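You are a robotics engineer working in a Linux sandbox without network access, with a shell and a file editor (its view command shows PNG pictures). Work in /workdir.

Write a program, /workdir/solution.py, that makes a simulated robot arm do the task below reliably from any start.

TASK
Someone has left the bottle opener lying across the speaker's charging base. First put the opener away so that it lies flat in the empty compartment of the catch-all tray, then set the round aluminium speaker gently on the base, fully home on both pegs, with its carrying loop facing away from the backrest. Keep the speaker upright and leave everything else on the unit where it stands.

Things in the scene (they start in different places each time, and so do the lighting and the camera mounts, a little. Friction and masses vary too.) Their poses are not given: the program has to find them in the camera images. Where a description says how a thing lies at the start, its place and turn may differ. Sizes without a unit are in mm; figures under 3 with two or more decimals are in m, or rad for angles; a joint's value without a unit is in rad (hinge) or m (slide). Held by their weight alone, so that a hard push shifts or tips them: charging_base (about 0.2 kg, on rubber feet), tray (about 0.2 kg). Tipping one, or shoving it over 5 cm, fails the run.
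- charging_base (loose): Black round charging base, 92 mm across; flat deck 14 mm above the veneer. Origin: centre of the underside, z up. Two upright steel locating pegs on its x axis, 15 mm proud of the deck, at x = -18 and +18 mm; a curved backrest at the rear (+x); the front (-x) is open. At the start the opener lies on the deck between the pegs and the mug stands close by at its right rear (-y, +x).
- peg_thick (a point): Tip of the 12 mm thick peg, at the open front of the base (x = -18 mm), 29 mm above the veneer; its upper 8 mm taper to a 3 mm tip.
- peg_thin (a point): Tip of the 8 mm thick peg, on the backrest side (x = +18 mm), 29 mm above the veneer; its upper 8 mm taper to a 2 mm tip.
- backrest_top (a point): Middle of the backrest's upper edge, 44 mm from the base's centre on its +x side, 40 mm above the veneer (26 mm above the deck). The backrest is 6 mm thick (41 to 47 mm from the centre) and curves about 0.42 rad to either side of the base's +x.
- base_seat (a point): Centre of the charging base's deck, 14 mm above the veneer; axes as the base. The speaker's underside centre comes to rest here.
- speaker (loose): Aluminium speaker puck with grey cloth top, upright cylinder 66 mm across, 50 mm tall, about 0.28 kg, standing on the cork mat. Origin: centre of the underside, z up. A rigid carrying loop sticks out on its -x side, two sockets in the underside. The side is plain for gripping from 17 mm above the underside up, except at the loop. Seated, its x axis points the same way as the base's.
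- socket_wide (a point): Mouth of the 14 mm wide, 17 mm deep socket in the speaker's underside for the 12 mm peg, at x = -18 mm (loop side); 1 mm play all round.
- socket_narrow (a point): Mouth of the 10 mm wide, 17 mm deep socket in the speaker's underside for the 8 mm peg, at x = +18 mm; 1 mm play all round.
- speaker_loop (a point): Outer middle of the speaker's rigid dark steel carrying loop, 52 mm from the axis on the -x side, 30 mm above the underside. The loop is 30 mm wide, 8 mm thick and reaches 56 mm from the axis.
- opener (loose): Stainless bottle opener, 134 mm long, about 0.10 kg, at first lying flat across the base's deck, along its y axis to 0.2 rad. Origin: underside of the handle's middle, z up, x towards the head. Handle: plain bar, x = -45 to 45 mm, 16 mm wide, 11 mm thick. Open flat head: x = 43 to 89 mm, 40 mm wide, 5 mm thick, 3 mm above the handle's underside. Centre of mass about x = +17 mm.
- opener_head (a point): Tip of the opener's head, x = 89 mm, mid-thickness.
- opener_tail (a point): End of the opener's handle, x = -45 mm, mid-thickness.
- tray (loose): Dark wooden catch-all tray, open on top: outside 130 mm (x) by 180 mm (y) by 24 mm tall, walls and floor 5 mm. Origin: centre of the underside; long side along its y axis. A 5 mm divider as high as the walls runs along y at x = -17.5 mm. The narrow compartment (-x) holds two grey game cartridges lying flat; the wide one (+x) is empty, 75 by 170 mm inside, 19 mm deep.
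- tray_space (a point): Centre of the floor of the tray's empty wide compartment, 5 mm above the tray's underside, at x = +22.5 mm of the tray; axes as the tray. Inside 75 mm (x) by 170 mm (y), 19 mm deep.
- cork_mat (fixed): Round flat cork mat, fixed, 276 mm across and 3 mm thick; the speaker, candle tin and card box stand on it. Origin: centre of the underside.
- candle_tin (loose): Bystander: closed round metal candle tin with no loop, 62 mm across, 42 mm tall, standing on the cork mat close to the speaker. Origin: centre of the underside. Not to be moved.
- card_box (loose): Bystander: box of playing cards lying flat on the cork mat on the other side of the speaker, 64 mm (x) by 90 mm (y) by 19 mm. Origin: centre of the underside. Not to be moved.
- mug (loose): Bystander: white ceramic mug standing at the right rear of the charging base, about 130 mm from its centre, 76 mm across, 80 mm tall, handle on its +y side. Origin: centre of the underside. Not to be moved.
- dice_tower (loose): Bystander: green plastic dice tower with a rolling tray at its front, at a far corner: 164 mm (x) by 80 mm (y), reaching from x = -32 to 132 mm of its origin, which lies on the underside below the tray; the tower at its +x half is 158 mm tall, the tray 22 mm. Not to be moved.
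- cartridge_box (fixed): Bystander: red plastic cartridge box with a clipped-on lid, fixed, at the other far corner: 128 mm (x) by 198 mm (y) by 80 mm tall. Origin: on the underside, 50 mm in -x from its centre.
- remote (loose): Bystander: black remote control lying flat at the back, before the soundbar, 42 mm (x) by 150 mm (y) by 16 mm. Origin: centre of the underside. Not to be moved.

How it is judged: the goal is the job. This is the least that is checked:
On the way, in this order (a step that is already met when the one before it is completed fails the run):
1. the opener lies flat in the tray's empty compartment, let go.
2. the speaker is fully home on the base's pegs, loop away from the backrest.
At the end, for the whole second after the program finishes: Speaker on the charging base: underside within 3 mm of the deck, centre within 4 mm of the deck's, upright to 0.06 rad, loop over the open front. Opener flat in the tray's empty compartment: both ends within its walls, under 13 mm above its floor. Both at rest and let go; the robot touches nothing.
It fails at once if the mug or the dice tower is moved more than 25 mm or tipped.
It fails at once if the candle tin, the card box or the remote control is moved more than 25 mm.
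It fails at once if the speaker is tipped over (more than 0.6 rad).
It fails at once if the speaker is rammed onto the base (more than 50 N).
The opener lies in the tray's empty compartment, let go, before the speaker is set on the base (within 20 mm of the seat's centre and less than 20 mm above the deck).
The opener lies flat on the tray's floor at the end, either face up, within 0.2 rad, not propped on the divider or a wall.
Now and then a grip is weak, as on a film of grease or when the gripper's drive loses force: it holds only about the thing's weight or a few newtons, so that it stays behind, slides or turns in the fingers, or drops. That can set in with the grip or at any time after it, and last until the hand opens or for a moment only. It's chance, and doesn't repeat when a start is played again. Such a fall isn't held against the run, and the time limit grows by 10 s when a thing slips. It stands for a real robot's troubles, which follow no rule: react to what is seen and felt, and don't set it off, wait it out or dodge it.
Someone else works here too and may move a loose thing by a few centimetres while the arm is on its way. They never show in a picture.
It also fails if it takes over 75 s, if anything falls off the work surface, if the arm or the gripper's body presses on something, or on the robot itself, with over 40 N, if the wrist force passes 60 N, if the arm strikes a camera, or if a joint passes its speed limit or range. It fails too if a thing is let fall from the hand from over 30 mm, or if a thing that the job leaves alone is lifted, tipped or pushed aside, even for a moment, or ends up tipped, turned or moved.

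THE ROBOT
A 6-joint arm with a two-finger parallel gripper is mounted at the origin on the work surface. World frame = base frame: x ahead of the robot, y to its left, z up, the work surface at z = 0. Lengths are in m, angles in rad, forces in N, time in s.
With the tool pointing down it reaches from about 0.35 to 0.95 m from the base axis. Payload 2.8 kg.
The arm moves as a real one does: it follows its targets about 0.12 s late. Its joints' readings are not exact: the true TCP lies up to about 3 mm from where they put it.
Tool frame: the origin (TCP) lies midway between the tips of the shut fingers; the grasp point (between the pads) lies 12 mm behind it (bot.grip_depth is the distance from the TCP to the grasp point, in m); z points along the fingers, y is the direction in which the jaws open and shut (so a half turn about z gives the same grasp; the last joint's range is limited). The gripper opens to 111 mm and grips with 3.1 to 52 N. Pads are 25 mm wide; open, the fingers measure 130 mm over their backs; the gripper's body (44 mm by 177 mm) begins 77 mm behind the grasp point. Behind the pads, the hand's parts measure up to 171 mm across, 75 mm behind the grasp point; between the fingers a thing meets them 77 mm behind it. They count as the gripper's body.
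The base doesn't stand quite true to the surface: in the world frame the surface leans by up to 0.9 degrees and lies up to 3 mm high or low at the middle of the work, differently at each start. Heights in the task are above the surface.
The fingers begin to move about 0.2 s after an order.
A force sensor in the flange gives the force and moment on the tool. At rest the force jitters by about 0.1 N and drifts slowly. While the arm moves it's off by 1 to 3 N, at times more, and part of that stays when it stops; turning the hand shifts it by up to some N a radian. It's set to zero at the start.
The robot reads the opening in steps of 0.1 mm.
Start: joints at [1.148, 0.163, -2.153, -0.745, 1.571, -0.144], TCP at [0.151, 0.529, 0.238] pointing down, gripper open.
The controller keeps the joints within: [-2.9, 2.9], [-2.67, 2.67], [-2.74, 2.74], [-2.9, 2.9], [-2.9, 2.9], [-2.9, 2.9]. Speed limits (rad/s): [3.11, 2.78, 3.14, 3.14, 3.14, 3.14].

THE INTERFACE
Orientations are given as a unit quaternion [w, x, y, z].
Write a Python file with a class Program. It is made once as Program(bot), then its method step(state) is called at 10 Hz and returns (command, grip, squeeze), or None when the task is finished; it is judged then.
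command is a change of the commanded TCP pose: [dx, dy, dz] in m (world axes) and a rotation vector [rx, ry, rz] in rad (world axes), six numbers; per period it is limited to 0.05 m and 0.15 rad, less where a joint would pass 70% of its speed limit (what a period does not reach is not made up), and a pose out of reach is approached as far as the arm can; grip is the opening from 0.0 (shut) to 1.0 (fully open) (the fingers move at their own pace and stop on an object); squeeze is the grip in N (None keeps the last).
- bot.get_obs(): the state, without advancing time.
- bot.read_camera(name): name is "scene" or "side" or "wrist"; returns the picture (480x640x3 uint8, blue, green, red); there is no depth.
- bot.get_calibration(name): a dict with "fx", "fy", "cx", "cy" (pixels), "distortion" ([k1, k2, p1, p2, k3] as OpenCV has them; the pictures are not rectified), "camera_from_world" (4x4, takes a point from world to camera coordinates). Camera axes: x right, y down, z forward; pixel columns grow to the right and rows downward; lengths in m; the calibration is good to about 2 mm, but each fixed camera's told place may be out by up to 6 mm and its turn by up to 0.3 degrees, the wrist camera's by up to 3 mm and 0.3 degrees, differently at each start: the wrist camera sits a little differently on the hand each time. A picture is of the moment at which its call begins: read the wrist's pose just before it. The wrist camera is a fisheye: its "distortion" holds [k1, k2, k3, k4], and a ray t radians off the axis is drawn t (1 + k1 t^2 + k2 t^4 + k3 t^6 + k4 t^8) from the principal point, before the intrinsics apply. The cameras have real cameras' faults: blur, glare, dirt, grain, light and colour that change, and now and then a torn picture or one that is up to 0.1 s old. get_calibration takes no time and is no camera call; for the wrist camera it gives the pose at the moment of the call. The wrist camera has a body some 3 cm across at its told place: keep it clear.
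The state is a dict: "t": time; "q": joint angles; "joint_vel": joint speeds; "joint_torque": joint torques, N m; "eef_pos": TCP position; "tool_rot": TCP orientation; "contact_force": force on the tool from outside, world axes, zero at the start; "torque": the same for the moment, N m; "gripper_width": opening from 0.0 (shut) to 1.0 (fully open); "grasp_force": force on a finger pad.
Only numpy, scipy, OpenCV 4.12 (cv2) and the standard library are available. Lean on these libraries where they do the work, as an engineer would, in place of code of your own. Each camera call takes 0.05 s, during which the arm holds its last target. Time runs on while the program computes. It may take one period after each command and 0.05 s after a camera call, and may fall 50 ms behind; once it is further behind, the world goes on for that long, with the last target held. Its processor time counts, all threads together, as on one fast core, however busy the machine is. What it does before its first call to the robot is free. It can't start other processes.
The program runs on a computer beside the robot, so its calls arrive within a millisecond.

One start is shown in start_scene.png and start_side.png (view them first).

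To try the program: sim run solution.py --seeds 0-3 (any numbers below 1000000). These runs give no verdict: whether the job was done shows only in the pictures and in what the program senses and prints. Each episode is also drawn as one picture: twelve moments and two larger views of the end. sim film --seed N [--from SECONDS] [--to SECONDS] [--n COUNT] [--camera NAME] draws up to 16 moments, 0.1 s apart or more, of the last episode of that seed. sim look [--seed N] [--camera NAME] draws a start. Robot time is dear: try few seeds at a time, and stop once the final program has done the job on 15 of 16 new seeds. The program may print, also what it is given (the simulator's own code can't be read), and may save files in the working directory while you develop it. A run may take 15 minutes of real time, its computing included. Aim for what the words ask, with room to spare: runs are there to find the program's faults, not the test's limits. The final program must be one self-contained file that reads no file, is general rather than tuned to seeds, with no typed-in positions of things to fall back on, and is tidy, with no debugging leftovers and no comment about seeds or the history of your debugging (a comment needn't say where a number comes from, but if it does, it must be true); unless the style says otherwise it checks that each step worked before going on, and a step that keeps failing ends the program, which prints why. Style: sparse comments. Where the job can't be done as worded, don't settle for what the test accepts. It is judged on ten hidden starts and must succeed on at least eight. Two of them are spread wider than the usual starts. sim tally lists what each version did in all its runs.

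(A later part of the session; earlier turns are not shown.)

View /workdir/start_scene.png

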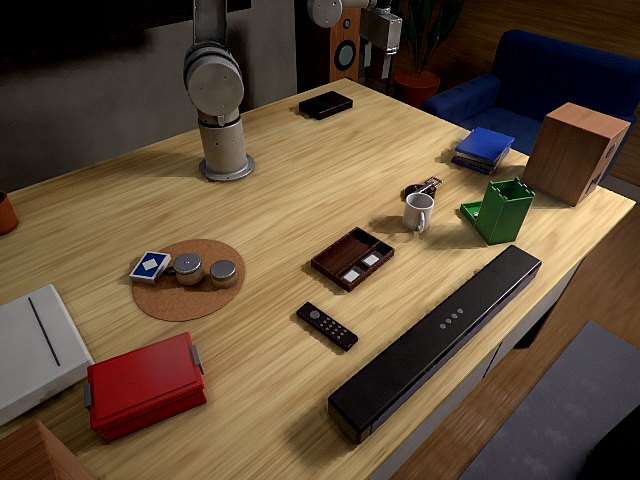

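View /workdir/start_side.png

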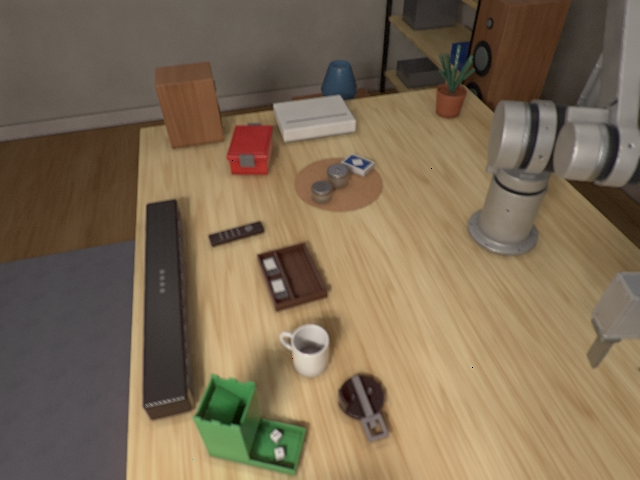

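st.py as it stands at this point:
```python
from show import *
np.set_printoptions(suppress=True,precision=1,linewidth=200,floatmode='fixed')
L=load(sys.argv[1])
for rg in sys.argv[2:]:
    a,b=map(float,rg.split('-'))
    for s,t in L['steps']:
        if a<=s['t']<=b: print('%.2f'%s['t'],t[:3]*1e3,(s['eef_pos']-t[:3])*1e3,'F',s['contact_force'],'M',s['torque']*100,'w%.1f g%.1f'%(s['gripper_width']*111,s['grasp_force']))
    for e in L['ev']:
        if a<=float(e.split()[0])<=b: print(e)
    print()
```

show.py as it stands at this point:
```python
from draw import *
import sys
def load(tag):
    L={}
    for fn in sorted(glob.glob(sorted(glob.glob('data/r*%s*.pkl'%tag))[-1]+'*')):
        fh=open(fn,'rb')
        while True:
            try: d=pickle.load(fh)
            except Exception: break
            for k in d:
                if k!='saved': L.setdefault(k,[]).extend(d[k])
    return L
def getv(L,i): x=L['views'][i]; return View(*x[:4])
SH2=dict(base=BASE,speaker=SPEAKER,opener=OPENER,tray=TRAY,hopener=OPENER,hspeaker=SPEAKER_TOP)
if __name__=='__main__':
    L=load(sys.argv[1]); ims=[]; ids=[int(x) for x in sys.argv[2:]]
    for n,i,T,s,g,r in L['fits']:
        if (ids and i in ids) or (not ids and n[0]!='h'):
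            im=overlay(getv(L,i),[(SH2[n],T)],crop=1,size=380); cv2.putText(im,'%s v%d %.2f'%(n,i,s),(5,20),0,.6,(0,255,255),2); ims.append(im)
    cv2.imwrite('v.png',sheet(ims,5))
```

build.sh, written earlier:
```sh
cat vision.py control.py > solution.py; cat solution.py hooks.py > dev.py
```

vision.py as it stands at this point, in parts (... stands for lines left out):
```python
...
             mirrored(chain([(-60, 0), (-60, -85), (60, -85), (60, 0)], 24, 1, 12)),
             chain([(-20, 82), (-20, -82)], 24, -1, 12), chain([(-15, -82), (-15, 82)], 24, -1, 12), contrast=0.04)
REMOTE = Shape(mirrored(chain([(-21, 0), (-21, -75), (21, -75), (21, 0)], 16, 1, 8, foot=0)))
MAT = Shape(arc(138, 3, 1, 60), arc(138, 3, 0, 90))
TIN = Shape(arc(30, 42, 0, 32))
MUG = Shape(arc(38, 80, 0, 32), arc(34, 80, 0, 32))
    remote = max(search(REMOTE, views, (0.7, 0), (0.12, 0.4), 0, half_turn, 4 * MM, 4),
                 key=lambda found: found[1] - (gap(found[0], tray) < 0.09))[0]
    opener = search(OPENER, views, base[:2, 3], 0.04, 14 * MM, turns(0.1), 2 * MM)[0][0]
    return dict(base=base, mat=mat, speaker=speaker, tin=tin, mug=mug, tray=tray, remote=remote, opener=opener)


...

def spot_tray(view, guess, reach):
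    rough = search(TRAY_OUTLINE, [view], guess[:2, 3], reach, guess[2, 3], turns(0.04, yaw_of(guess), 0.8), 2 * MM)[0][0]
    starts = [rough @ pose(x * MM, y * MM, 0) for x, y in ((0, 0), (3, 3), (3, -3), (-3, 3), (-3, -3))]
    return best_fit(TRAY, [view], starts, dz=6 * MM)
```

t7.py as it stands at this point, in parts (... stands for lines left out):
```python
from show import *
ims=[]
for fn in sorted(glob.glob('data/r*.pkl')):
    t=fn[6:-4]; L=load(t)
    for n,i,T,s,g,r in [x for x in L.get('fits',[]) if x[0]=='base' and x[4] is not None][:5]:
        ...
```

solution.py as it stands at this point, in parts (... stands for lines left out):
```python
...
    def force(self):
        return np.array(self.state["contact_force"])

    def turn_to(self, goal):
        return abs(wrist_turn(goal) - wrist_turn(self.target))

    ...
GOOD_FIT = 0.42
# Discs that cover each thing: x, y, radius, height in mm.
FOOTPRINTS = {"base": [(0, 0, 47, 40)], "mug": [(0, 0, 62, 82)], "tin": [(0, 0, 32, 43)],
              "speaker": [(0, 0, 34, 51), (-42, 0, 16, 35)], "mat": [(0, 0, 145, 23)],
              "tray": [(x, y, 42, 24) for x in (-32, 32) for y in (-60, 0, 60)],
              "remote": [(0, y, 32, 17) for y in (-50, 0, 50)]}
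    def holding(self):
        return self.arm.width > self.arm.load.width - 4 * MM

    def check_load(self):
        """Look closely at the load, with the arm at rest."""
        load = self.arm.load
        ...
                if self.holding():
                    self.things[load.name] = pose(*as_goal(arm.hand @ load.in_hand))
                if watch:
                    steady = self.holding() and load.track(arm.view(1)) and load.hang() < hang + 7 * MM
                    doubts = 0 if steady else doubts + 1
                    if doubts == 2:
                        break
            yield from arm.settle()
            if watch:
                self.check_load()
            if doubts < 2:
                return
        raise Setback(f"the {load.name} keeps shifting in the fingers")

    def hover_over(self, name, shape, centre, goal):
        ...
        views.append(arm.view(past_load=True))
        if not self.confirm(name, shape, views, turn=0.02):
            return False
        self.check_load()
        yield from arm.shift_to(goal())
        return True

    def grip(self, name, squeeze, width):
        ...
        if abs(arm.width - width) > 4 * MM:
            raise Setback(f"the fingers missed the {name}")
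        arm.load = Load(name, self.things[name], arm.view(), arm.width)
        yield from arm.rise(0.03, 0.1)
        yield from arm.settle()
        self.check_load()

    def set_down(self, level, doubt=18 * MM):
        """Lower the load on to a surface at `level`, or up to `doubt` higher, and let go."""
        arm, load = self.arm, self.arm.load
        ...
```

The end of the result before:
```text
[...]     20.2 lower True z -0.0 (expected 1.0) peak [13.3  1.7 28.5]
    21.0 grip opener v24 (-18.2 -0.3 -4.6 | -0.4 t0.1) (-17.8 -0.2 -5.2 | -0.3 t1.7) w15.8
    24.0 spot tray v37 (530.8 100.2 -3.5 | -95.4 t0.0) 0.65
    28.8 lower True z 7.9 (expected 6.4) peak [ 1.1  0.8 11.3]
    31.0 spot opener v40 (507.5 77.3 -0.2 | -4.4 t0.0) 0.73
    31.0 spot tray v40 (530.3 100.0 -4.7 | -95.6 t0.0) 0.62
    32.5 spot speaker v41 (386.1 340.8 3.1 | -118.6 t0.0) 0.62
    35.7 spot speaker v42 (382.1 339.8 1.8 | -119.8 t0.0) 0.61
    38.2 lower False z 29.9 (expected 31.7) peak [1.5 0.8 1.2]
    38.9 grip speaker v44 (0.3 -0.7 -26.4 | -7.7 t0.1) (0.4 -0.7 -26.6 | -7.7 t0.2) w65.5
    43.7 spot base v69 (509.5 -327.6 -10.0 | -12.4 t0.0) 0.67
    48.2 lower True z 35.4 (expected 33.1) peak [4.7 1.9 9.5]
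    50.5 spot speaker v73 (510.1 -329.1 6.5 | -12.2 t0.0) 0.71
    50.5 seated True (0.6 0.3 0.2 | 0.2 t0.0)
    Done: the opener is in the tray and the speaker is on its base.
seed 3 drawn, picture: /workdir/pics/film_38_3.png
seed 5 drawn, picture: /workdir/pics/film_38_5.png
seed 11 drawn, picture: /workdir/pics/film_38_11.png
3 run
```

```bash
cd /workdir; python3 st.py 225090_320 9.5-11.2;  python3 st.py 225090_320 42-44.3; python3 st.py 225090_334 18.6-20.5
```

View /workdir/pics/film_38_5.png

```text
9.55 [470.0  69.9  15.0] [-0.0  0.4  0.5] F [-1.0  0.0 -0.4] M [0.1 1.7 0.7] w36.0 g0.0
9.65 [470.0  69.9  15.0] [ 0.1 -0.2  0.5] F [-0.8 -0.1 -1.0] M [-1.2  1.3  1.1] w36.0 g0.0
9.75 [470.0  69.9  15.0] [ 0.1 -0.6  0.5] F [-0.4 -0.1 -0.3] M [-0.6  1.4  1.2] w36.0 g0.0
9.85 [470.0  69.9  15.0] [ 0.2 -0.7  0.5] F [-0.6  0.2 -0.5] M [0.1 0.4 0.0] w28.4 g0.0
9.95 [470.0  69.9  15.0] [ 0.2 -0.8  0.5] F [-0.8 -0.1 -0.2] M [-0.3  8.0  0.0] w16.7 g0.3
10.05 [470.0  69.9  15.0] [ 0.2 -0.7  0.5] F [-0.9  0.1 -0.6] M [0.4 2.2 0.8] w15.7 g25.0
10.15 [470.0  69.9  15.0] [ 0.2 -0.8  0.5] F [-0.7  0.1 -0.6] M [-0.4  1.5 -0.3] w15.7 g25.0
10.40 [470.0  69.9  17.2] [ 0.2 -0.8 -1.7] F [-0.3  0.1 -0.5] M [ 0.1 -8.3  1.7] w16.0 g6.5
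10.50 [470.0  69.9  22.8] [ 0.5 -0.8 -6.5] F [-0.8 -0.0 -0.4] M [ 0.3 -1.1  0.4] w16.0 g6.5
10.60 [470.0  69.9  30.0] [ 1.0 -0.8 -9.5] F [-1.0 -0.0 -2.6] M [-0.7  5.2  0.4] w15.7 g6.5
10.70 [470.0  69.9  37.2] [ 3.4 -0.8 -7.3] F [ 0.1 -0.5 -1.4] M [-2.2 -1.8  0.6] w2.7 g0.0
10.80 [470.0  69.9  42.8] [ 3.5 -0.8 -3.7] F [-0.8  0.0 -0.6] M [-1.7  1.2  1.5] w0.4 g0.0
10.90 [470.0  69.9  45.0] [ 3.0 -0.8  0.4] F [-0.8 -0.3 -0.7] M [0.0 1.8 0.9] w0.4 g0.0
11.00 [470.0  69.9  45.0] [ 2.4 -0.8  2.7] F [-0.0 -0.1 -1.0] M [-1.2  0.7  0.8] w0.4 g0.0
11.10 [470.0  69.9  45.0] [ 1.4 -0.8  2.2] F [-0.1 -0.2 -1.2] M [-1.6  1.3 -0.2] w0.4 g0.0
11.20 [470.0  69.9  45.0] [ 1.1 -0.8  2.0] F [-0.1  0.0 -1.0] M [-1.4  0.2 -0.2] w0.4 g0.0
9.6 lower False z 15.5 (expected 15.0) peak [1.  1.5 0.6]
10.3 grip opener v5 (-17.7 0.1 -4.9 | -0.5 t0.0) (-17.8 0.6 -1.9 | -0.8 t1.6) w16.0

42.03 [471.3  45.1  49.1] [-1.5 -1.0  0.7] F [ 0.5 -1.7 -3.8] M [-2.4 -1.7 -1.8] w65.5 g40.0
42.13 [471.3  45.1  47.9] [-1.8 -1.0  0.6] F [ 1.1 -2.2 -3.7] M [-2.9 -2.9 -2.0] w65.5 g40.0
42.23 [471.3  45.1  46.7] [-2.0 -0.9  0.4] F [-0.2 -2.1 -5.1] M [-2.2  6.6 -1.9] w65.5 g40.0
42.33 [471.3  45.1  45.5] [-0.7 -1.0  0.8] F [ 0.8 -1.3 -4.5] M [-2.0 -2.2 -1.4] w65.5 g40.0
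42.43 [471.3  45.1  44.3] [ 0.3 -1.1  1.1] F [-0.7 -0.4 -3.3] M [12.9 23.6  0.2] w65.5 g40.0
42.53 [471.3  45.1  43.1] [ 0.5 -1.1  1.0] F [-1.4 -0.1 -1.9] M [28.0 47.7 -0.6] w65.5 g40.0
42.63 [471.3  45.1  41.9] [ 0.7 -1.1  1.2] F [-1.7 -0.4 -2.5] M [16.8 45.4 -1.5] w65.5 g40.0
42.73 [471.3  45.1  40.7] [ 0.8 -0.4  1.2] F [-0.9 -1.7 -3.5] M [-5.5 30.1 -1.3] w65.5 g40.0
42.83 [471.3  45.1  40.0] [0.8 0.2 0.8] F [-0.6 -2.5 -3.9] M [-22.8  23.6  -2.5] w65.5 g40.0
42.93 [471.3  45.1  39.3] [0.7 0.5 0.6] F [-0.9 -3.0 -3.9] M [-27.9  20.5  -2.7] w65.5 g40.0
43.03 [471.3  45.1  38.6] [0.8 0.7 0.8] F [-0.9 -3.3 -4.1] M [-27.6  20.5  -3.9] w65.5 g40.0
43.13 [471.3  45.1  37.9] [0.8 0.7 1.0] F [-0.5 -3.2 -3.9] M [-27.5  19.6  -3.7] w65.5 g40.0
43.23 [471.3  45.1  37.2] [0.7 0.7 1.0] F [-0.3 -2.8 -3.0] M [-24.3  15.0  -3.0] w65.5 g40.0
43.33 [471.3  45.1  36.5] [0.7 0.7 1.0] F [-0.5 -2.7 -3.1] M [-19.5   9.2  -3.1] w65.5 g40.0
43.43 [471.3  45.1  35.8] [0.6 0.7 1.0] F [-0.0 -2.6 -3.8] M [-15.6   3.8  -3.1] w65.5 g40.0
43.53 [471.3  45.1  35.1] [0.6 0.7 1.1] F [-1.4 -1.4  2.2] M [ 8.8 42.4  0.0] w65.5 g40.0
43.63 [471.3  45.1  37.6] [ 0.8  0.8 -1.6] F [-12.9  -2.3  16.5] M [ 18.0 269.5   6.9] w65.5 g40.0
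43.73 [471.3  45.1  38.4] [ 0.8  0.8 -2.3] F [-9.9 -1.8  9.4] M [ 13.1 204.3   5.9] w65.5 g40.0
43.83 [471.3  45.1  39.2] [ 0.9  0.8 -2.7] F [-0.6 -1.8 -4.3] M [-1.7  3.1 -1.5] w65.5 g40.0
43.93 [471.3  45.1  37.6] [ 0.8  0.8 -0.2] F [ 0.4 -1.5 -3.9] M [-2.3 -0.3 -0.7] w65.5 g40.0
44.18 [471.3  45.1  37.6] [1.0 0.7 0.3] F [-0.4 -2.0 -4.0] M [-13.1  13.5  -2.2] w65.5 g40.0
44.28 [471.3  45.1  37.6] [1.1 0.7 0.3] F [-0.3 -2.2 -4.1] M [-12.9  14.1  -2.5] w65.5 g40.0
43.9 lower True z 37.4 (expected 37.5) peak [13.3  1.8 20.3]
44.1 .track speaker v52 True True 0.0mm 0.000 0.51

18.62 [404.5 -81.3   7.8] [-0.0 -0.2  1.9] F [ 1.9 -0.0  0.8] M [-0.2 -8.6 -2.1] w36.0 g0.0
18.72 [404.5 -81.3   6.6] [-0.1 -0.1  1.8] F [ 1.9 -0.1  0.7] M [ -1.2 -10.8  -1.0] w36.0 g0.0
18.82 [404.5 -81.3   5.4] [-0.1 -0.1  1.9] F [ 2.2 -0.6  0.2] M [ -4.6 -11.8   1.5] w36.0 g0.0
18.92 [404.5 -81.3   4.2] [-0.0 -0.1  1.9] F [ 2.4 -0.3  0.8] M [ -2.9 -11.4  -0.9] w36.0 g0.0
19.02 [404.5 -81.3   3.5] [-0.1 -0.1  1.4] F [ 2.1 -0.1  0.6] M [-1.8 -9.9 -0.5] w36.0 g0.0
19.12 [404.5 -81.3   2.8] [-0.1 -0.0  1.2] F [ 1.9 -0.5  0.4] M [-2.6 -9.7 -0.1] w36.0 g0.0
19.22 [404.5 -81.3   2.1] [-0.0 -0.0  1.3] F [1.8 0.1 0.8] M [ 1.1 -7.0 -2.8] w36.0 g0.0
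19.32 [404.5 -81.3   1.4] [ 0.1 -0.1  1.5] F [ 2.0 -0.3  0.8] M [-0.4 -9.0 -0.8] w36.0 g0.0
19.42 [404.5 -81.3   0.7] [ 0.1 -0.1  1.5] F [ 2.5 -0.4  1.0] M [ -1.6 -12.8  -1.4] w36.0 g0.0
19.52 [404.5 -81.3  -0.0] [ 0.0 -0.0  1.4] F [ 2.9 -0.7  0.6] M [ -4.6 -14.3   0.7] w36.0 g0.0
19.62 [404.5 -81.3  -0.7] [-0.0 -0.0  1.4] F [ 2.9 -0.2  1.0] M [ -3.9 -14.7  -0.9] w36.0 g0.0
19.72 [404.5 -81.3  -1.4] [-0.0 -0.0  1.4] F [ 3.2 -0.4  1.0] M [ -2.2 -14.2  -0.4] w36.0 g0.0
19.82 [404.5 -81.3  -2.1] [-0.0 -0.0  1.4] F [ 3.2 -0.5  1.1] M [ -1.4 -15.2  -0.4] w36.0 g0.0
19.92 [404.5 -81.3  -2.8] [ 0.1 -0.0  1.7] F [-5.3  1.3 15.8] M [ 66.9 167.9  11.3] w36.0 g7.5
20.02 [404.5 -81.3   0.3] [ 0.1 -0.1 -1.6] F [-12.0   1.9  28.0] M [107.1 322.7  20.8] w36.2 g13.6
20.12 [404.5 -81.3   1.1] [ 0.6 -0.2 -1.8] F [1.7 0.0 0.6] M [ 1.7 -7.8 -1.5] w36.0 g0.0
20.22 [404.5 -81.3   0.3] [ 0.7 -0.3 -0.4] F [2.4 0.0 0.5] M [  0.3 -12.0  -2.1] w36.0 g0.0
20.32 [404.5 -81.3   0.3] [ 0.8 -0.3  0.0] F [ 2.3 -0.4  0.5] M [ -1.1 -11.2  -0.3] w36.0 g0.0
20.42 [404.5 -81.3   0.3] [ 0.7 -0.3  0.0] F [ 2.0 -0.7  0.2] M [ -2.3 -11.3  -0.6] w36.0 g0.0
20.2 lower True z -0.0 (expected 1.0) peak [13.3  1.7 28.5]
```

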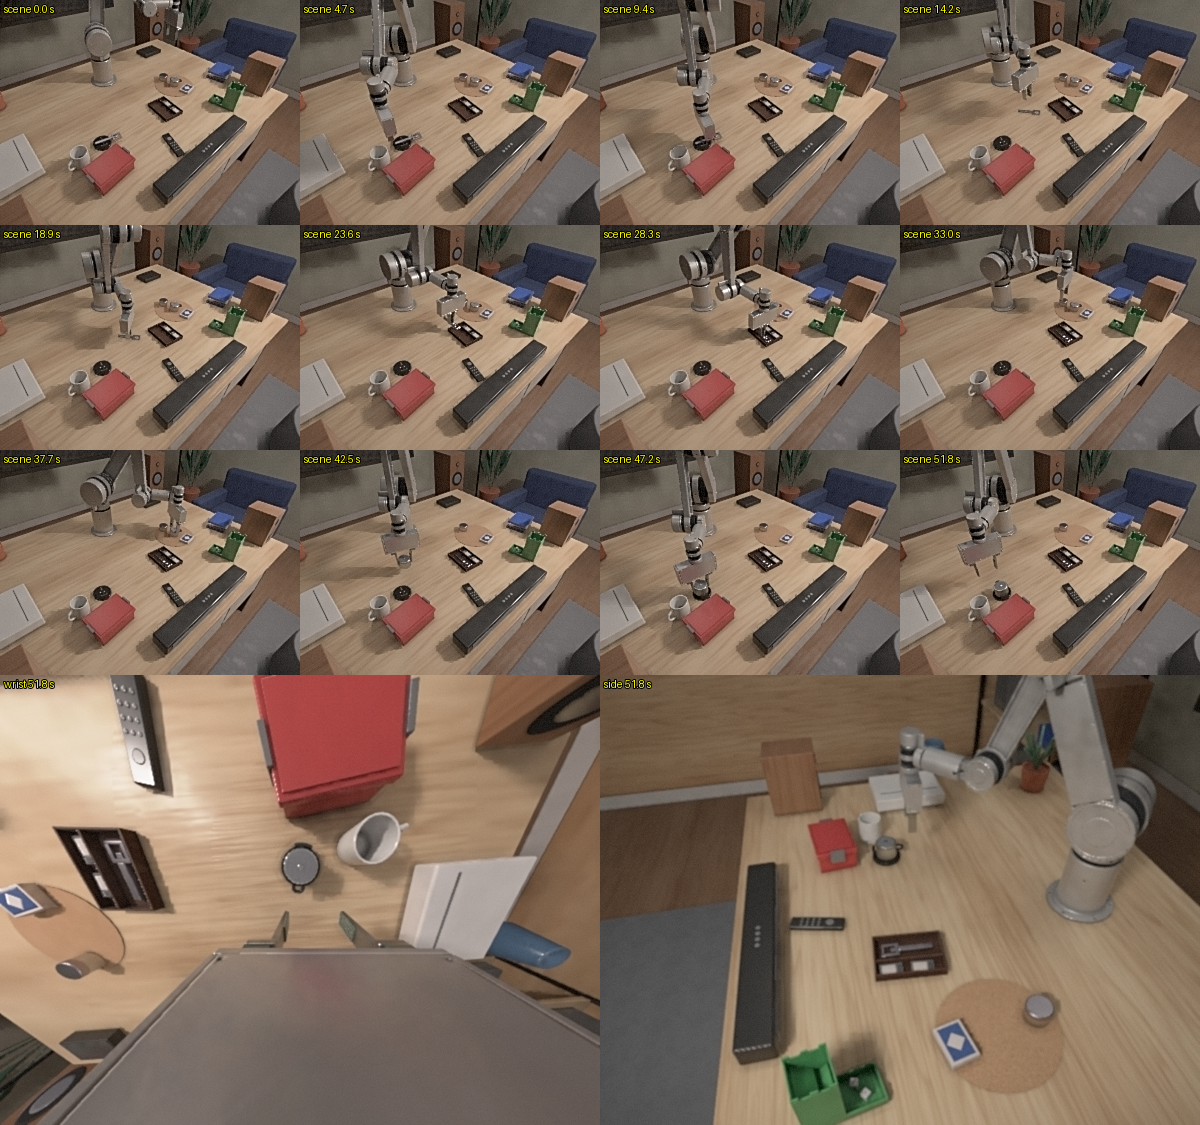

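```bash
cd /workdir; python3 - <<'E'
def sub(s,a,b):
    assert s.count(a)==1,(s.count(a),a); return s.replace(a,b)
s=open('/workdir/vision.py').read()
s=sub(s,"MAT = Shape","CARDS = Shape(mirrored(chain([(-32, 0), (-32, -45), (32, -45), (32, 0)], 19, 0, 8)),\n              mirrored(chain([(-26, 0), (-26, -39), (26, -39), (26, 0)], 19, 1, 8)))\nMAT = Shape")
s=sub(s,"    return dict(base=base, mat=mat, speaker=speaker, tin=tin, mug=mug, tray=tray, remote=remote, opener=opener)",
"    cards = search(CARDS, views, mat[:2, 3], 0.12, 3 * MM, half_turn, step)[0][0]\n    return dict(base=base, mat=mat, speaker=speaker, tin=tin, mug=mug, tray=tray, remote=remote, opener=opener,\n                cards=cards)")
s=sub(s,"    starts = [rough @ pose(x * MM","    if cartridge_contrast([view], rough) < -0.3:\n        rough = rough @ pose(0, 0, 0, PI)\n    starts = [rough @ pose(x * MM")
open('/workdir/vision.py','w').write(s)
s=open('/workdir/control.py').read()
s=sub(s,'"mat": [(0, 0, 145, 23)],','"mat": [(0, 0, 140, 8)],\n              "cards": [(0, y, 42, 20) for y in (-20, 20)],')
s=sub(s,'''    def check_load(self):''','''    def check_grip(self):
        if self.arm.weak():
            raise Setback(f"the grip on the {self.arm.load.name} has gone weak")

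    def check_load(self):''')
s=sub(s,"    def turn_to(self",'''    def weak(self):
        return self.state["grasp_force"] < 0.5 * self.squeeze

    def turn_to(self''')
s=sub(s,'''                    steady = self.holding() and load.track(arm.view(1)) and load.hang() < hang + 7 * MM
''','''                    steady = not arm.weak() and load.track(arm.view(1)) and load.hang() < hang + 7 * MM
''')
s=sub(s,'''            if watch:
                self.check_load()
''','''            if watch:
                self.check_load()
                self.check_grip()
''')
s=sub(s,'''        yield from arm.rise(0.03, 0.1)
        yield from arm.settle()
        self.check_load()
''','''        yield from arm.rise(0.03, 0.1)
        yield from arm.settle()
        self.check_load()
        self.check_grip()
''')
open('/workdir/control.py','w').write(s)
s=open('/workdir/draw.py').read().replace("mat=MAT,","mat=MAT,cards=CARDS,"); open('/workdir/draw.py','w').write(s)
E
sh build.sh
cat > t10.py <<'E'
from show import *
pics=[];seen=set()
for fn in sorted(glob.glob('data/r*.pkl'))[::-1]:
    t=fn[6:-4]; L=load(t); k=t.split('_')[1]
    print(t,[round(cartridge_contrast([getv(L,i)],T),2) for n,i,T,s,g,r in L['fits'] if n=='tray' and g is not None])
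    if k in seen: continue
    seen.add(k); vs=[getv(L,i) for i in range(3)]; F=survey(vs); pics.append(survey_pic(vs,F,tall_things(vs)))
cv2.imwrite('v.png',sheet(pics,3))
E
python3 t10.py; cat control.py | sed -n '300,700p'
```

View /workdir/v.png

```text
225090_334842 [1.48, 1.53]
225090_320813 [1.15, 1.1, 0.53]
225090_305483 [0.28, 0.94]
224931_314730 [1.45, 0.38]
224924_300992 [1.09, 0.74]
224911_305483 []
224622_348716 [1.17, 1.16]
224465_305483 []
224455_300992 [1.07, 1.23]
224134_359207 [0.81, 0.99]
224133_300992 [1.09, 1.18]
224132_348716 [1.2, 1.03]
224131_335780 [1.27, 1.39]
223914_337492 [0.89, 0.79]
223912_334842 [0.97, 1.8]
223909_323049 [1.06, 1.24]
223898_325527 [1.1, 1.27]
223783_325527 [1.11, 1.24]
223783_321462 [0.85, 0.53]
223783_320813 [1.12, 0.79, 1.24]
223703_323049 []
223702_321462 []
223702_320813 []
223688_325527 []
223570_34065 [0.36, 1.3]
        for job, attempt in (("put the opener away", self.stow_opener), ("seat the speaker", self.seat_speaker)):
            for _ in range(5):
                try:
                    yield from attempt()
                    break
                except Setback as setback:
                    print(f"{self.arm.state['t']:.1f} s: {setback}")
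                    yield from self.back_off()
            else:
                print(f"Giving up: five tries to {job} failed.")
                return
        print("Done: the opener is in the tray and the speaker is on its base.")

    # -- finding things

    def look_around(self):
        views = [self.arm.fixed_view("scene"), self.arm.fixed_view("side")]
        yield from self.travel(np.array([0.48, 0.0, 0.3, 0.0]))
        views.append(self.arm.view())
        self.things, self.tall = survey(views), tall_things(views)

    def discs(self, *left_out):
        rows = [(0, 0, 0.1, 0), *self.tall]
        for name, T in self.things.items():
            if name not in left_out:
                rows += [(*apply(T, (x * MM, y * MM, 0))[:2], r * MM, max(T[2, 3], 0) + h * MM)
                         for x, y, r, h in FOOTPRINTS.get(name, ())]
        return np.array(rows)

    def above(self, xy, z, yaw):
        """The hand's goal that puts the wrist camera above a point."""
        at = xy - pose(0, 0, 0, yaw)[:2, :2] @ CAMERA
        at *= max(1, NEAREST / np.linalg.norm(at))
        turn = np.clip(wrap(yaw - heading(*at)), -WRIST_LIMIT, WRIST_LIMIT)
        return np.r_[at, z, heading(*at) + turn]

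    def sight(self, name, view, reach):
        T, score = SPOTTERS[name](view, self.things[name], reach)
        if score < GOOD_FIT:
            return False
        self.things[name] = T
        self.sighted.add(name)
        return True

    def find(self, name, centre, yaw_for, reach=0.07):
        """Look at a thing from straight above its `centre`, with the hand at yaw_for()."""
        for _ in range(4):
            xy, yaw = apply(self.things[name], centre)[:2], yaw_for()
            yield from self.travel(self.above(xy, 0.105, yaw))
            view = self.arm.view()
            if not self.sight(name, view, reach):
                yield from self.search_widely(name)
            elif np.linalg.norm(apply(self.things[name], centre)[:2] - xy) < 0.04 and abs(wrap(yaw_for() - yaw)) < 0.3:
                return view
            reach = 0.05
        raise Setback(f"the {name} can't be made out")

    def search_widely(self, name):
        xy = self.things[name][:2, 3]
        yield from self.travel(self.above(xy, 0.2, heading(*xy)))
        self.things[name] = pose(*xy, 5 * MM, yaw_of(self.things[name]))
        self.sight(name, self.arm.view(), 0.2)

    def confirm(self, name, shape, views, **freedom):
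        """Refine a thing's pose over views whose last is fresh; it must not have moved since the first."""
        before = self.things[name]
        now, score = fit(shape, views[-1:], before, dz=2 * MM, turn=0.02)
        if score < 0.35 or gap(now, before) > 4 * MM:
            return False
        self.things[name] = fit(shape, views, before, windows=(3, 2, 2), **freedom)[0]
        return True

    # -- moving and carrying

    def travel(self, goal):
        arm, discs = self.arm, self.discs()
        tallest = discs[clearances(goal[:2], discs) < 0.075, 3].max(initial=0)
        goal = np.r_[goal[:2], max(goal[2], tallest + MARGIN), goal[3]]
        for target in timed(plan(arm.target, goal, discs, 0.08, 0.07, 0, 2), 0.45, PERIOD):
            yield from arm.send(target)
        yield from arm.settle()

    def holding(self):
        return self.arm.width > self.arm.load.width - 4 * MM

    def check_grip(self):
        if self.arm.weak():
            raise Setback(f"the grip on the {self.arm.load.name} has gone weak")

    def check_load(self):
        """Look closely at the load, with the arm at rest."""
        load = self.arm.load
        if not (self.holding() and load.track(self.arm.view(), widely=True)):
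            raise Setback(f"the {load.name} has slipped")
        slid, turned = load.slip()
        if load.name == "speaker" and (slid > 10 * MM or turned > 0.08 or tilt_of(load.looked) > 0.14):
            raise Setback("the speaker no longer sits true in the fingers")

    def carry(self, goal, watch=True):
        """Take the load to a goal, low and round things, and stop if it shifts in the fingers."""
        arm, load = self.arm, self.arm.load
        radius = load.radius()
        for _ in range(6):
            hang, doubts = load.hang(), 0
            discs = self.discs(load.name)
            tallest = discs[clearances(goal[:2], discs) < radius - 0.03, 3].max(initial=0)
            end = np.r_[goal[:2], max(goal[2], tallest + hang + 5 * MM), goal[3]]
            for target in timed(plan(arm.target, end, discs, radius, 0.04, hang, 40), 0.3, PERIOD + watch * CAMERA_TIME):
                yield from arm.send(target)
                if self.holding():
                    self.things[load.name] = pose(*as_goal(arm.hand @ load.in_hand))
                if watch:
                    steady = not arm.weak() and load.track(arm.view(1)) and load.hang() < hang + 7 * MM
                    doubts = 0 if steady else doubts + 1
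                    if doubts == 2:
                        break
            yield from arm.settle()
            if watch:
                self.check_load()
                self.check_grip()
            if doubts < 2:
                return
        raise Setback(f"the {load.name} keeps shifting in the fingers")

    def hover_over(self, name, shape, centre, goal):
        """Measure a thing from above and again from goal(), with the load in hand; False if it moved."""
        arm = self.arm
        xy = apply(self.things[name], centre)[:2]
        yield from self.carry(self.above(xy, *goal()[2:]))
        views = [arm.view(past_load=True)]
        if not self.sight(name, views[0], 0.07):
            raise Setback(f"the {name} can't be made out")
        if np.linalg.norm(apply(self.things[name], centre)[:2] - xy) > 0.03:
            return False
        yield from arm.glide(np.r_[goal()[:2], max(goal()[2], arm.target[2]), goal()[3]])
        yield from arm.settle()
        views.append(arm.view(past_load=True))
        if not self.confirm(name, shape, views, turn=0.02):
            return False
        self.check_load()
        yield from arm.shift_to(goal())
        return True

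    def grip(self, name, squeeze, width):
        """Close on a thing that stands between the fingers, and lift it clear."""
        arm = self.arm
        yield from arm.close(squeeze)
        if abs(arm.width - width) > 4 * MM:
            raise Setback(f"the fingers missed the {name}")
        arm.load = Load(name, self.things[name], arm.view(), arm.width)
        yield from arm.rise(0.03, 0.1)
        yield from arm.settle()
        self.check_load()
        self.check_grip()

    def set_down(self, level, doubt=18 * MM):
        """Lower the load on to a surface at `level`, or up to `doubt` higher, and let go."""
        arm, load = self.arm, self.arm.load
        end = min(load.ends(), key=lambda p: p[2])
        if load.name == "opener" and load.slip()[1] > 0.15:
            # Stand its low end on the surface, then swing it flat about that end in a light grip.
            flat = apply(load.gripped @ np.linalg.inv(load.in_hand), end)
            length, side = abs(flat[0]), np.sign(flat[0])
            over = pose(*arm.target)
            angle = np.arctan2(-end[2], side * end[0])
            swing = [np.r_[apply(over, (side * length * (1 - np.cos(a)), 0, 0))[:2], level + length * np.sin(a) + 4 * MM,
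                           arm.target[3]] for a in np.linspace(angle, min(angle, 0.25), 2 + int(angle / 0.08))]
            yield from arm.shift_to(swing[0])
            arm.squeeze = 4.0
            yield from arm.lower(swing[0][2], slow_from=6 * MM)
            for target in swing[1:]:
                yield from arm.send(target)
            yield from arm.settle()
            load.in_hand = load.gripped
        rest = level - load.in_hand[2, 3]
        yield from arm.lower(rest, 12 * MM, doubt)
        self.things[load.name] = pose(*as_goal(arm.hand @ load.in_hand))
        yield from arm.open(load.width + 16 * MM)

    def clear_spot(self, load):
        """The nearest place on the bare surface where a thing can be set down and gripped again."""
        here = self.arm.target[:2]
        spots = plane(here, (20, 20), 0, 0.015).reshape(-1, 3)[:, :2]
        free = clearances(spots, self.discs(load.name)).min(1) > 0.075
        free &= (np.linalg.norm(spots, axis=1) > NEAREST) & (spots[:, 0] < 0.7) & (np.abs(spots[:, 1]) < 0.45)
        return spots[np.argmin(np.linalg.norm(spots - here, axis=1) + ~free)]

    def back_off(self):
        """Free the hand after a setback, setting down whatever it still holds."""
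        arm, load = self.arm, self.arm.load
        if load and self.holding():
            level, base = load.home[2, 3], self.things["base"]
            if gap(arm.hand @ load.gripped, load.home) > 8 * MM or gap(load.home, base) < 0.08:
                xy, level = self.clear_spot(load), base[2, 3]
                goal = np.r_[xy, level + load.hang() + 0.03, heading(*xy) + wrist_turn(arm.target)]
                yield from self.carry(goal, watch=False)
            if self.holding():
                yield from self.set_down(level, 0.028)
        if load:
            self.things[load.name][2, 3] = self.things["base"][2, 3] + 5 * MM
        if arm.opening == 0:
            yield from arm.open(arm.width + 14 * MM)
        yield from arm.rise(max(0.08 - arm.target[2], 0))

    # -- the opener

    def opener_grasp(self):
        """The hand's pose at the handle: near the centre of mass, with the fingers clear of things."""
        opener = self.things["opener"]
        walls = np.vstack([TRAY_OUTLINE.xy * (0.96, 0.97), [(-0.0175, y) for y in np.arange(-0.085, 0.09, 0.008)]])
        posts = [("base", x, y, r) for x, y, r in [(-0.018, 0, 0.006), (0.018, 0, 0.004)]]
        posts += [("base", 0.044 * np.cos(a), 0.044 * np.sin(a), 0.003) for a in np.linspace(-0.42, 0.42, 7)]
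        posts += [("tray", x, y, 0.003) for x, y in walls]
        posts += [("tin", 0, 0, 0.031), ("speaker", 0, 0, 0.033), ("mug", 0, 0, 0.04)]
        discs = np.array([(*apply(self.things[name], (x, y, 0))[:2], r) for name, x, y, r in posts])

        def cost(x):
            fingers = apply(opener @ pose(x, 0, 0), finger_outline(0.024))
            to_head = 43 * MM - PAD / 2 - x
            return 0.05 * abs(x - 17 * MM) - min(clearances(fingers[:, :2], discs).min(), to_head, self.finger_room)

        at = apply(opener, (min(np.arange(-32, 27) * MM, key=cost), 0, FINGERTIP + 1.5 * MM))
        head_in_view, tail_in_view = np.r_[at, yaw_of(opener)], np.r_[at, yaw_of(opener) + PI]
        return min(head_in_view, tail_in_view,
                   key=lambda g: wrist_strain(g) + 0.3 * self.arm.turn_to(g) + 0.8 * (g is tail_in_view))

    def opener_stowed(self):
        T = np.linalg.inv(self.things["tray"] @ pose(22.5 * MM, 0, TRAY_FLOOR)) @ self.things["opener"]
        corners = apply(T, np.array([(-45, -8, 0), (-45, 8, 0), (89, -20, 0), (89, 20, 0)]) * MM)
        return np.all(np.abs(corners) < np.array([38.5, 86, 16]) * MM)

    def stow_opener(self):
        arm, things = self.arm, self.things
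        arm.opening = 36 * MM
        views = [(yield from self.find("opener", (0.02, 0, 0), lambda: self.opener_grasp()[3]))]
        for name, near in (("base", 0.1), ("tray", 0.14)):
            if gap(things["opener"], things[name]) < near and not self.sight(name, views[0], 0.06):
                yield from self.find(name, (0, 0, 0), lambda: heading(*things[name][:2, 3]))
                views = [(yield from self.find("opener", (0.02, 0, 0), lambda: self.opener_grasp()[3]))]
        if self.opener_stowed():
            return
        yield from arm.glide(self.opener_grasp() + [0, 0, 0.04, 0])
        yield from arm.settle()
        views.append(arm.view())
        seen = things["opener"]
        on_deck = gap(seen @ pose(17 * MM, 0, 0), things["base"]) < 0.04
        if on_deck:
            things["base"] = fit(BASE, views, things["base"], turn=0.02)[0]
            things["opener"] = pose(*seen[:2, 3], things["base"][2, 3] + DECK, yaw_of(seen))
            on_deck = self.confirm("opener", OPENER, views, dz=0.1 * MM)
        if not on_deck:
            things["opener"] = triangulate_opener(views, seen)
            if not self.confirm("opener", OPENER, views, dz=0.1 * MM):
                things["opener"] = seen
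                raise Setback("the opener has moved")
        grasp = self.opener_grasp()
        yield from arm.shift_to(grasp)
        yield from arm.lower(grasp[2], 0 if on_deck else 9 * MM)
        if arm.hand[2, 3] > grasp[2] + 8 * MM:
            self.finger_room += 3 * MM
            raise Setback("the fingers met something above the opener's handle")
        yield from self.grip("opener", 25.0, 16 * MM)

        def over_tray(z):
            options = [as_goal(things["tray"] @ pose(22.5 * MM, 0, z, turn) @ pose(-22 * MM, 0, 0)
                               @ np.linalg.inv(pose(*as_goal(arm.load.gripped)))) for turn in (-PI / 2, PI / 2)]
            return min(options, key=lambda g: arm.turn_to(g) + 3 * wrist_strain(g))

        for _ in range(4):
            if (yield from self.hover_over("tray", TRAY, (22.5 * MM, 0, 0), lambda: over_tray(0.055))):
                break
        else:
            raise Setback("the tray does not stay put")
        yield from self.set_down(things["tray"][2, 3] + TRAY_FLOOR)
        yield from arm.rise(0.03)
        view = yield from self.find("opener", (0.02, 0, 0), lambda: arm.target[3], 0.03)
        if not (self.sight("tray", view, 0.02) and self.opener_stowed()):
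            raise Setback("the opener does not lie flat in the compartment")

    # -- the speaker

    def speaker_grasp(self):
        """The hand's pose at the speaker: camera opposite the loop, as far as the tin and the wrist allow."""
        speaker, tin = self.things["speaker"], self.things["tin"]

        def cost(turn):
            T = speaker @ pose(0, 0, 0, turn)
            room = np.linalg.norm(apply(T, finger_outline(0.082))[:, :2] - tin[:2, 3], axis=1).min() - 0.031
            strain = wrist_strain(as_goal(T)) + wrist_strain(as_goal(self.things["base"] @ pose(0, 0, 0, turn)))
            return abs(turn) - 100 * min(room, 0.012) + strain + 0.15 * self.arm.turn_to(as_goal(T))

        return as_goal(speaker @ pose(0, 0, 24 * MM + FINGERTIP, min(np.linspace(-0.55, 0.55, 23), key=cost)))

    def speaker_seated(self, view):
        if gap(self.things["speaker"], self.things["base"]) > 0.06:
            return False
        rim = search(BASE_DISC, [view], self.things["base"][:2, 3], 0.04, self.things["base"][2, 3])[0][0]
        starts = [self.things["base"], rim @ pose(0, 0, 0, yaw_of(self.things["base"]))]
        self.things["base"] = best_fit(BASE, [view], starts, [0], dz=2 * MM, turn=0.1)[0]
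        T = np.linalg.inv(self.things["base"] @ pose(0, 0, DECK)) @ self.things["speaker"]
        return np.linalg.norm(T[:2, 3]) < 3.5 * MM and T[2, 3] < 7 * MM and abs(yaw_of(T)) < 0.2

    def seat_speaker(self):
        arm, things = self.arm, self.things
        arm.opening = 82 * MM

        def yaw_for():
            return self.speaker_grasp()[3] if "speaker" in self.sighted else heading(*things["speaker"][:2, 3])

        views = [(yield from self.find("speaker", (0, 0, 0), yaw_for, 0.12))]
        if self.speaker_seated(views[0]):
            return
        if gap(things["tin"], things["speaker"]) < 0.15:
            cans = search(TIN, views, things["speaker"][:2, 3], 0.14, things["speaker"][2, 3], step=2 * MM, count=4)
            things["tin"] = next((T for T, _ in cans if gap(T, things["speaker"]) > 0.06), things["tin"])
        yield from arm.glide(self.speaker_grasp() + [0, 0, 0.042, 0])
        yield from arm.settle()
        views.append(arm.view())
        if not self.confirm("speaker", SPEAKER, views):
            raise Setback("the speaker has moved")
        grasp = np.r_[self.speaker_grasp()[:3], arm.target[3]]
        yield from arm.shift_to(grasp)
        if (yield from arm.lower(grasp[2], slow_from=0, limit=5.0)):
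            raise Setback("the fingers met something on the way down to the speaker")
        yield from self.grip("speaker", 40.0, 66 * MM)
        yield from self.mate()
        yield from arm.open(84 * MM)
        yield from arm.rise(0.04)
        view = yield from self.find("speaker", (0, 0, 0), lambda: arm.target[3], 0.02)
        if not self.speaker_seated(view):
            raise Setback("the speaker is not home on the base")

    def mate(self):
        """Bring the held speaker on to the pegs and down to the deck."""
        arm, things, load = self.arm, self.things, self.arm.load

        def over_base(height):
            return as_goal(things["base"] @ pose(0, 0, DECK + height) @ np.linalg.inv(pose(*as_goal(load.in_hand))))

        hover = 34 * MM
        for miss in np.array([(0, 0), (0, 0), (3, 0), (-3, 0), (0, 3), (0, -3)]) * MM:
            if not (yield from self.hover_over("base", BASE, (0, 0, 0), lambda: over_base(hover) + [*miss, 0, 0])):
                continue
            yield from arm.true_up()
            seat = over_base(0)[2]
            touched = yield from arm.lower(seat, 8 * MM, PEG_HEIGHT + 5 * MM, limit=5.5)
            if self.holding():
                load.track(arm.view(), widely=True)
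            # This low, both pegs are in their sockets, and the speaker's weight takes it the rest of the way.
            if touched and arm.touched_at < over_base(PEG_HEIGHT - 5 * MM)[2] or not self.holding():
                things["speaker"] = things["base"] @ pose(0, 0, DECK)
                return
            yield from arm.rise(over_base(hover)[2] - arm.target[2], 0.08)
            yield from arm.settle()
            self.check_load()
        raise Setback("the speaker does not go on to the pegs")
```

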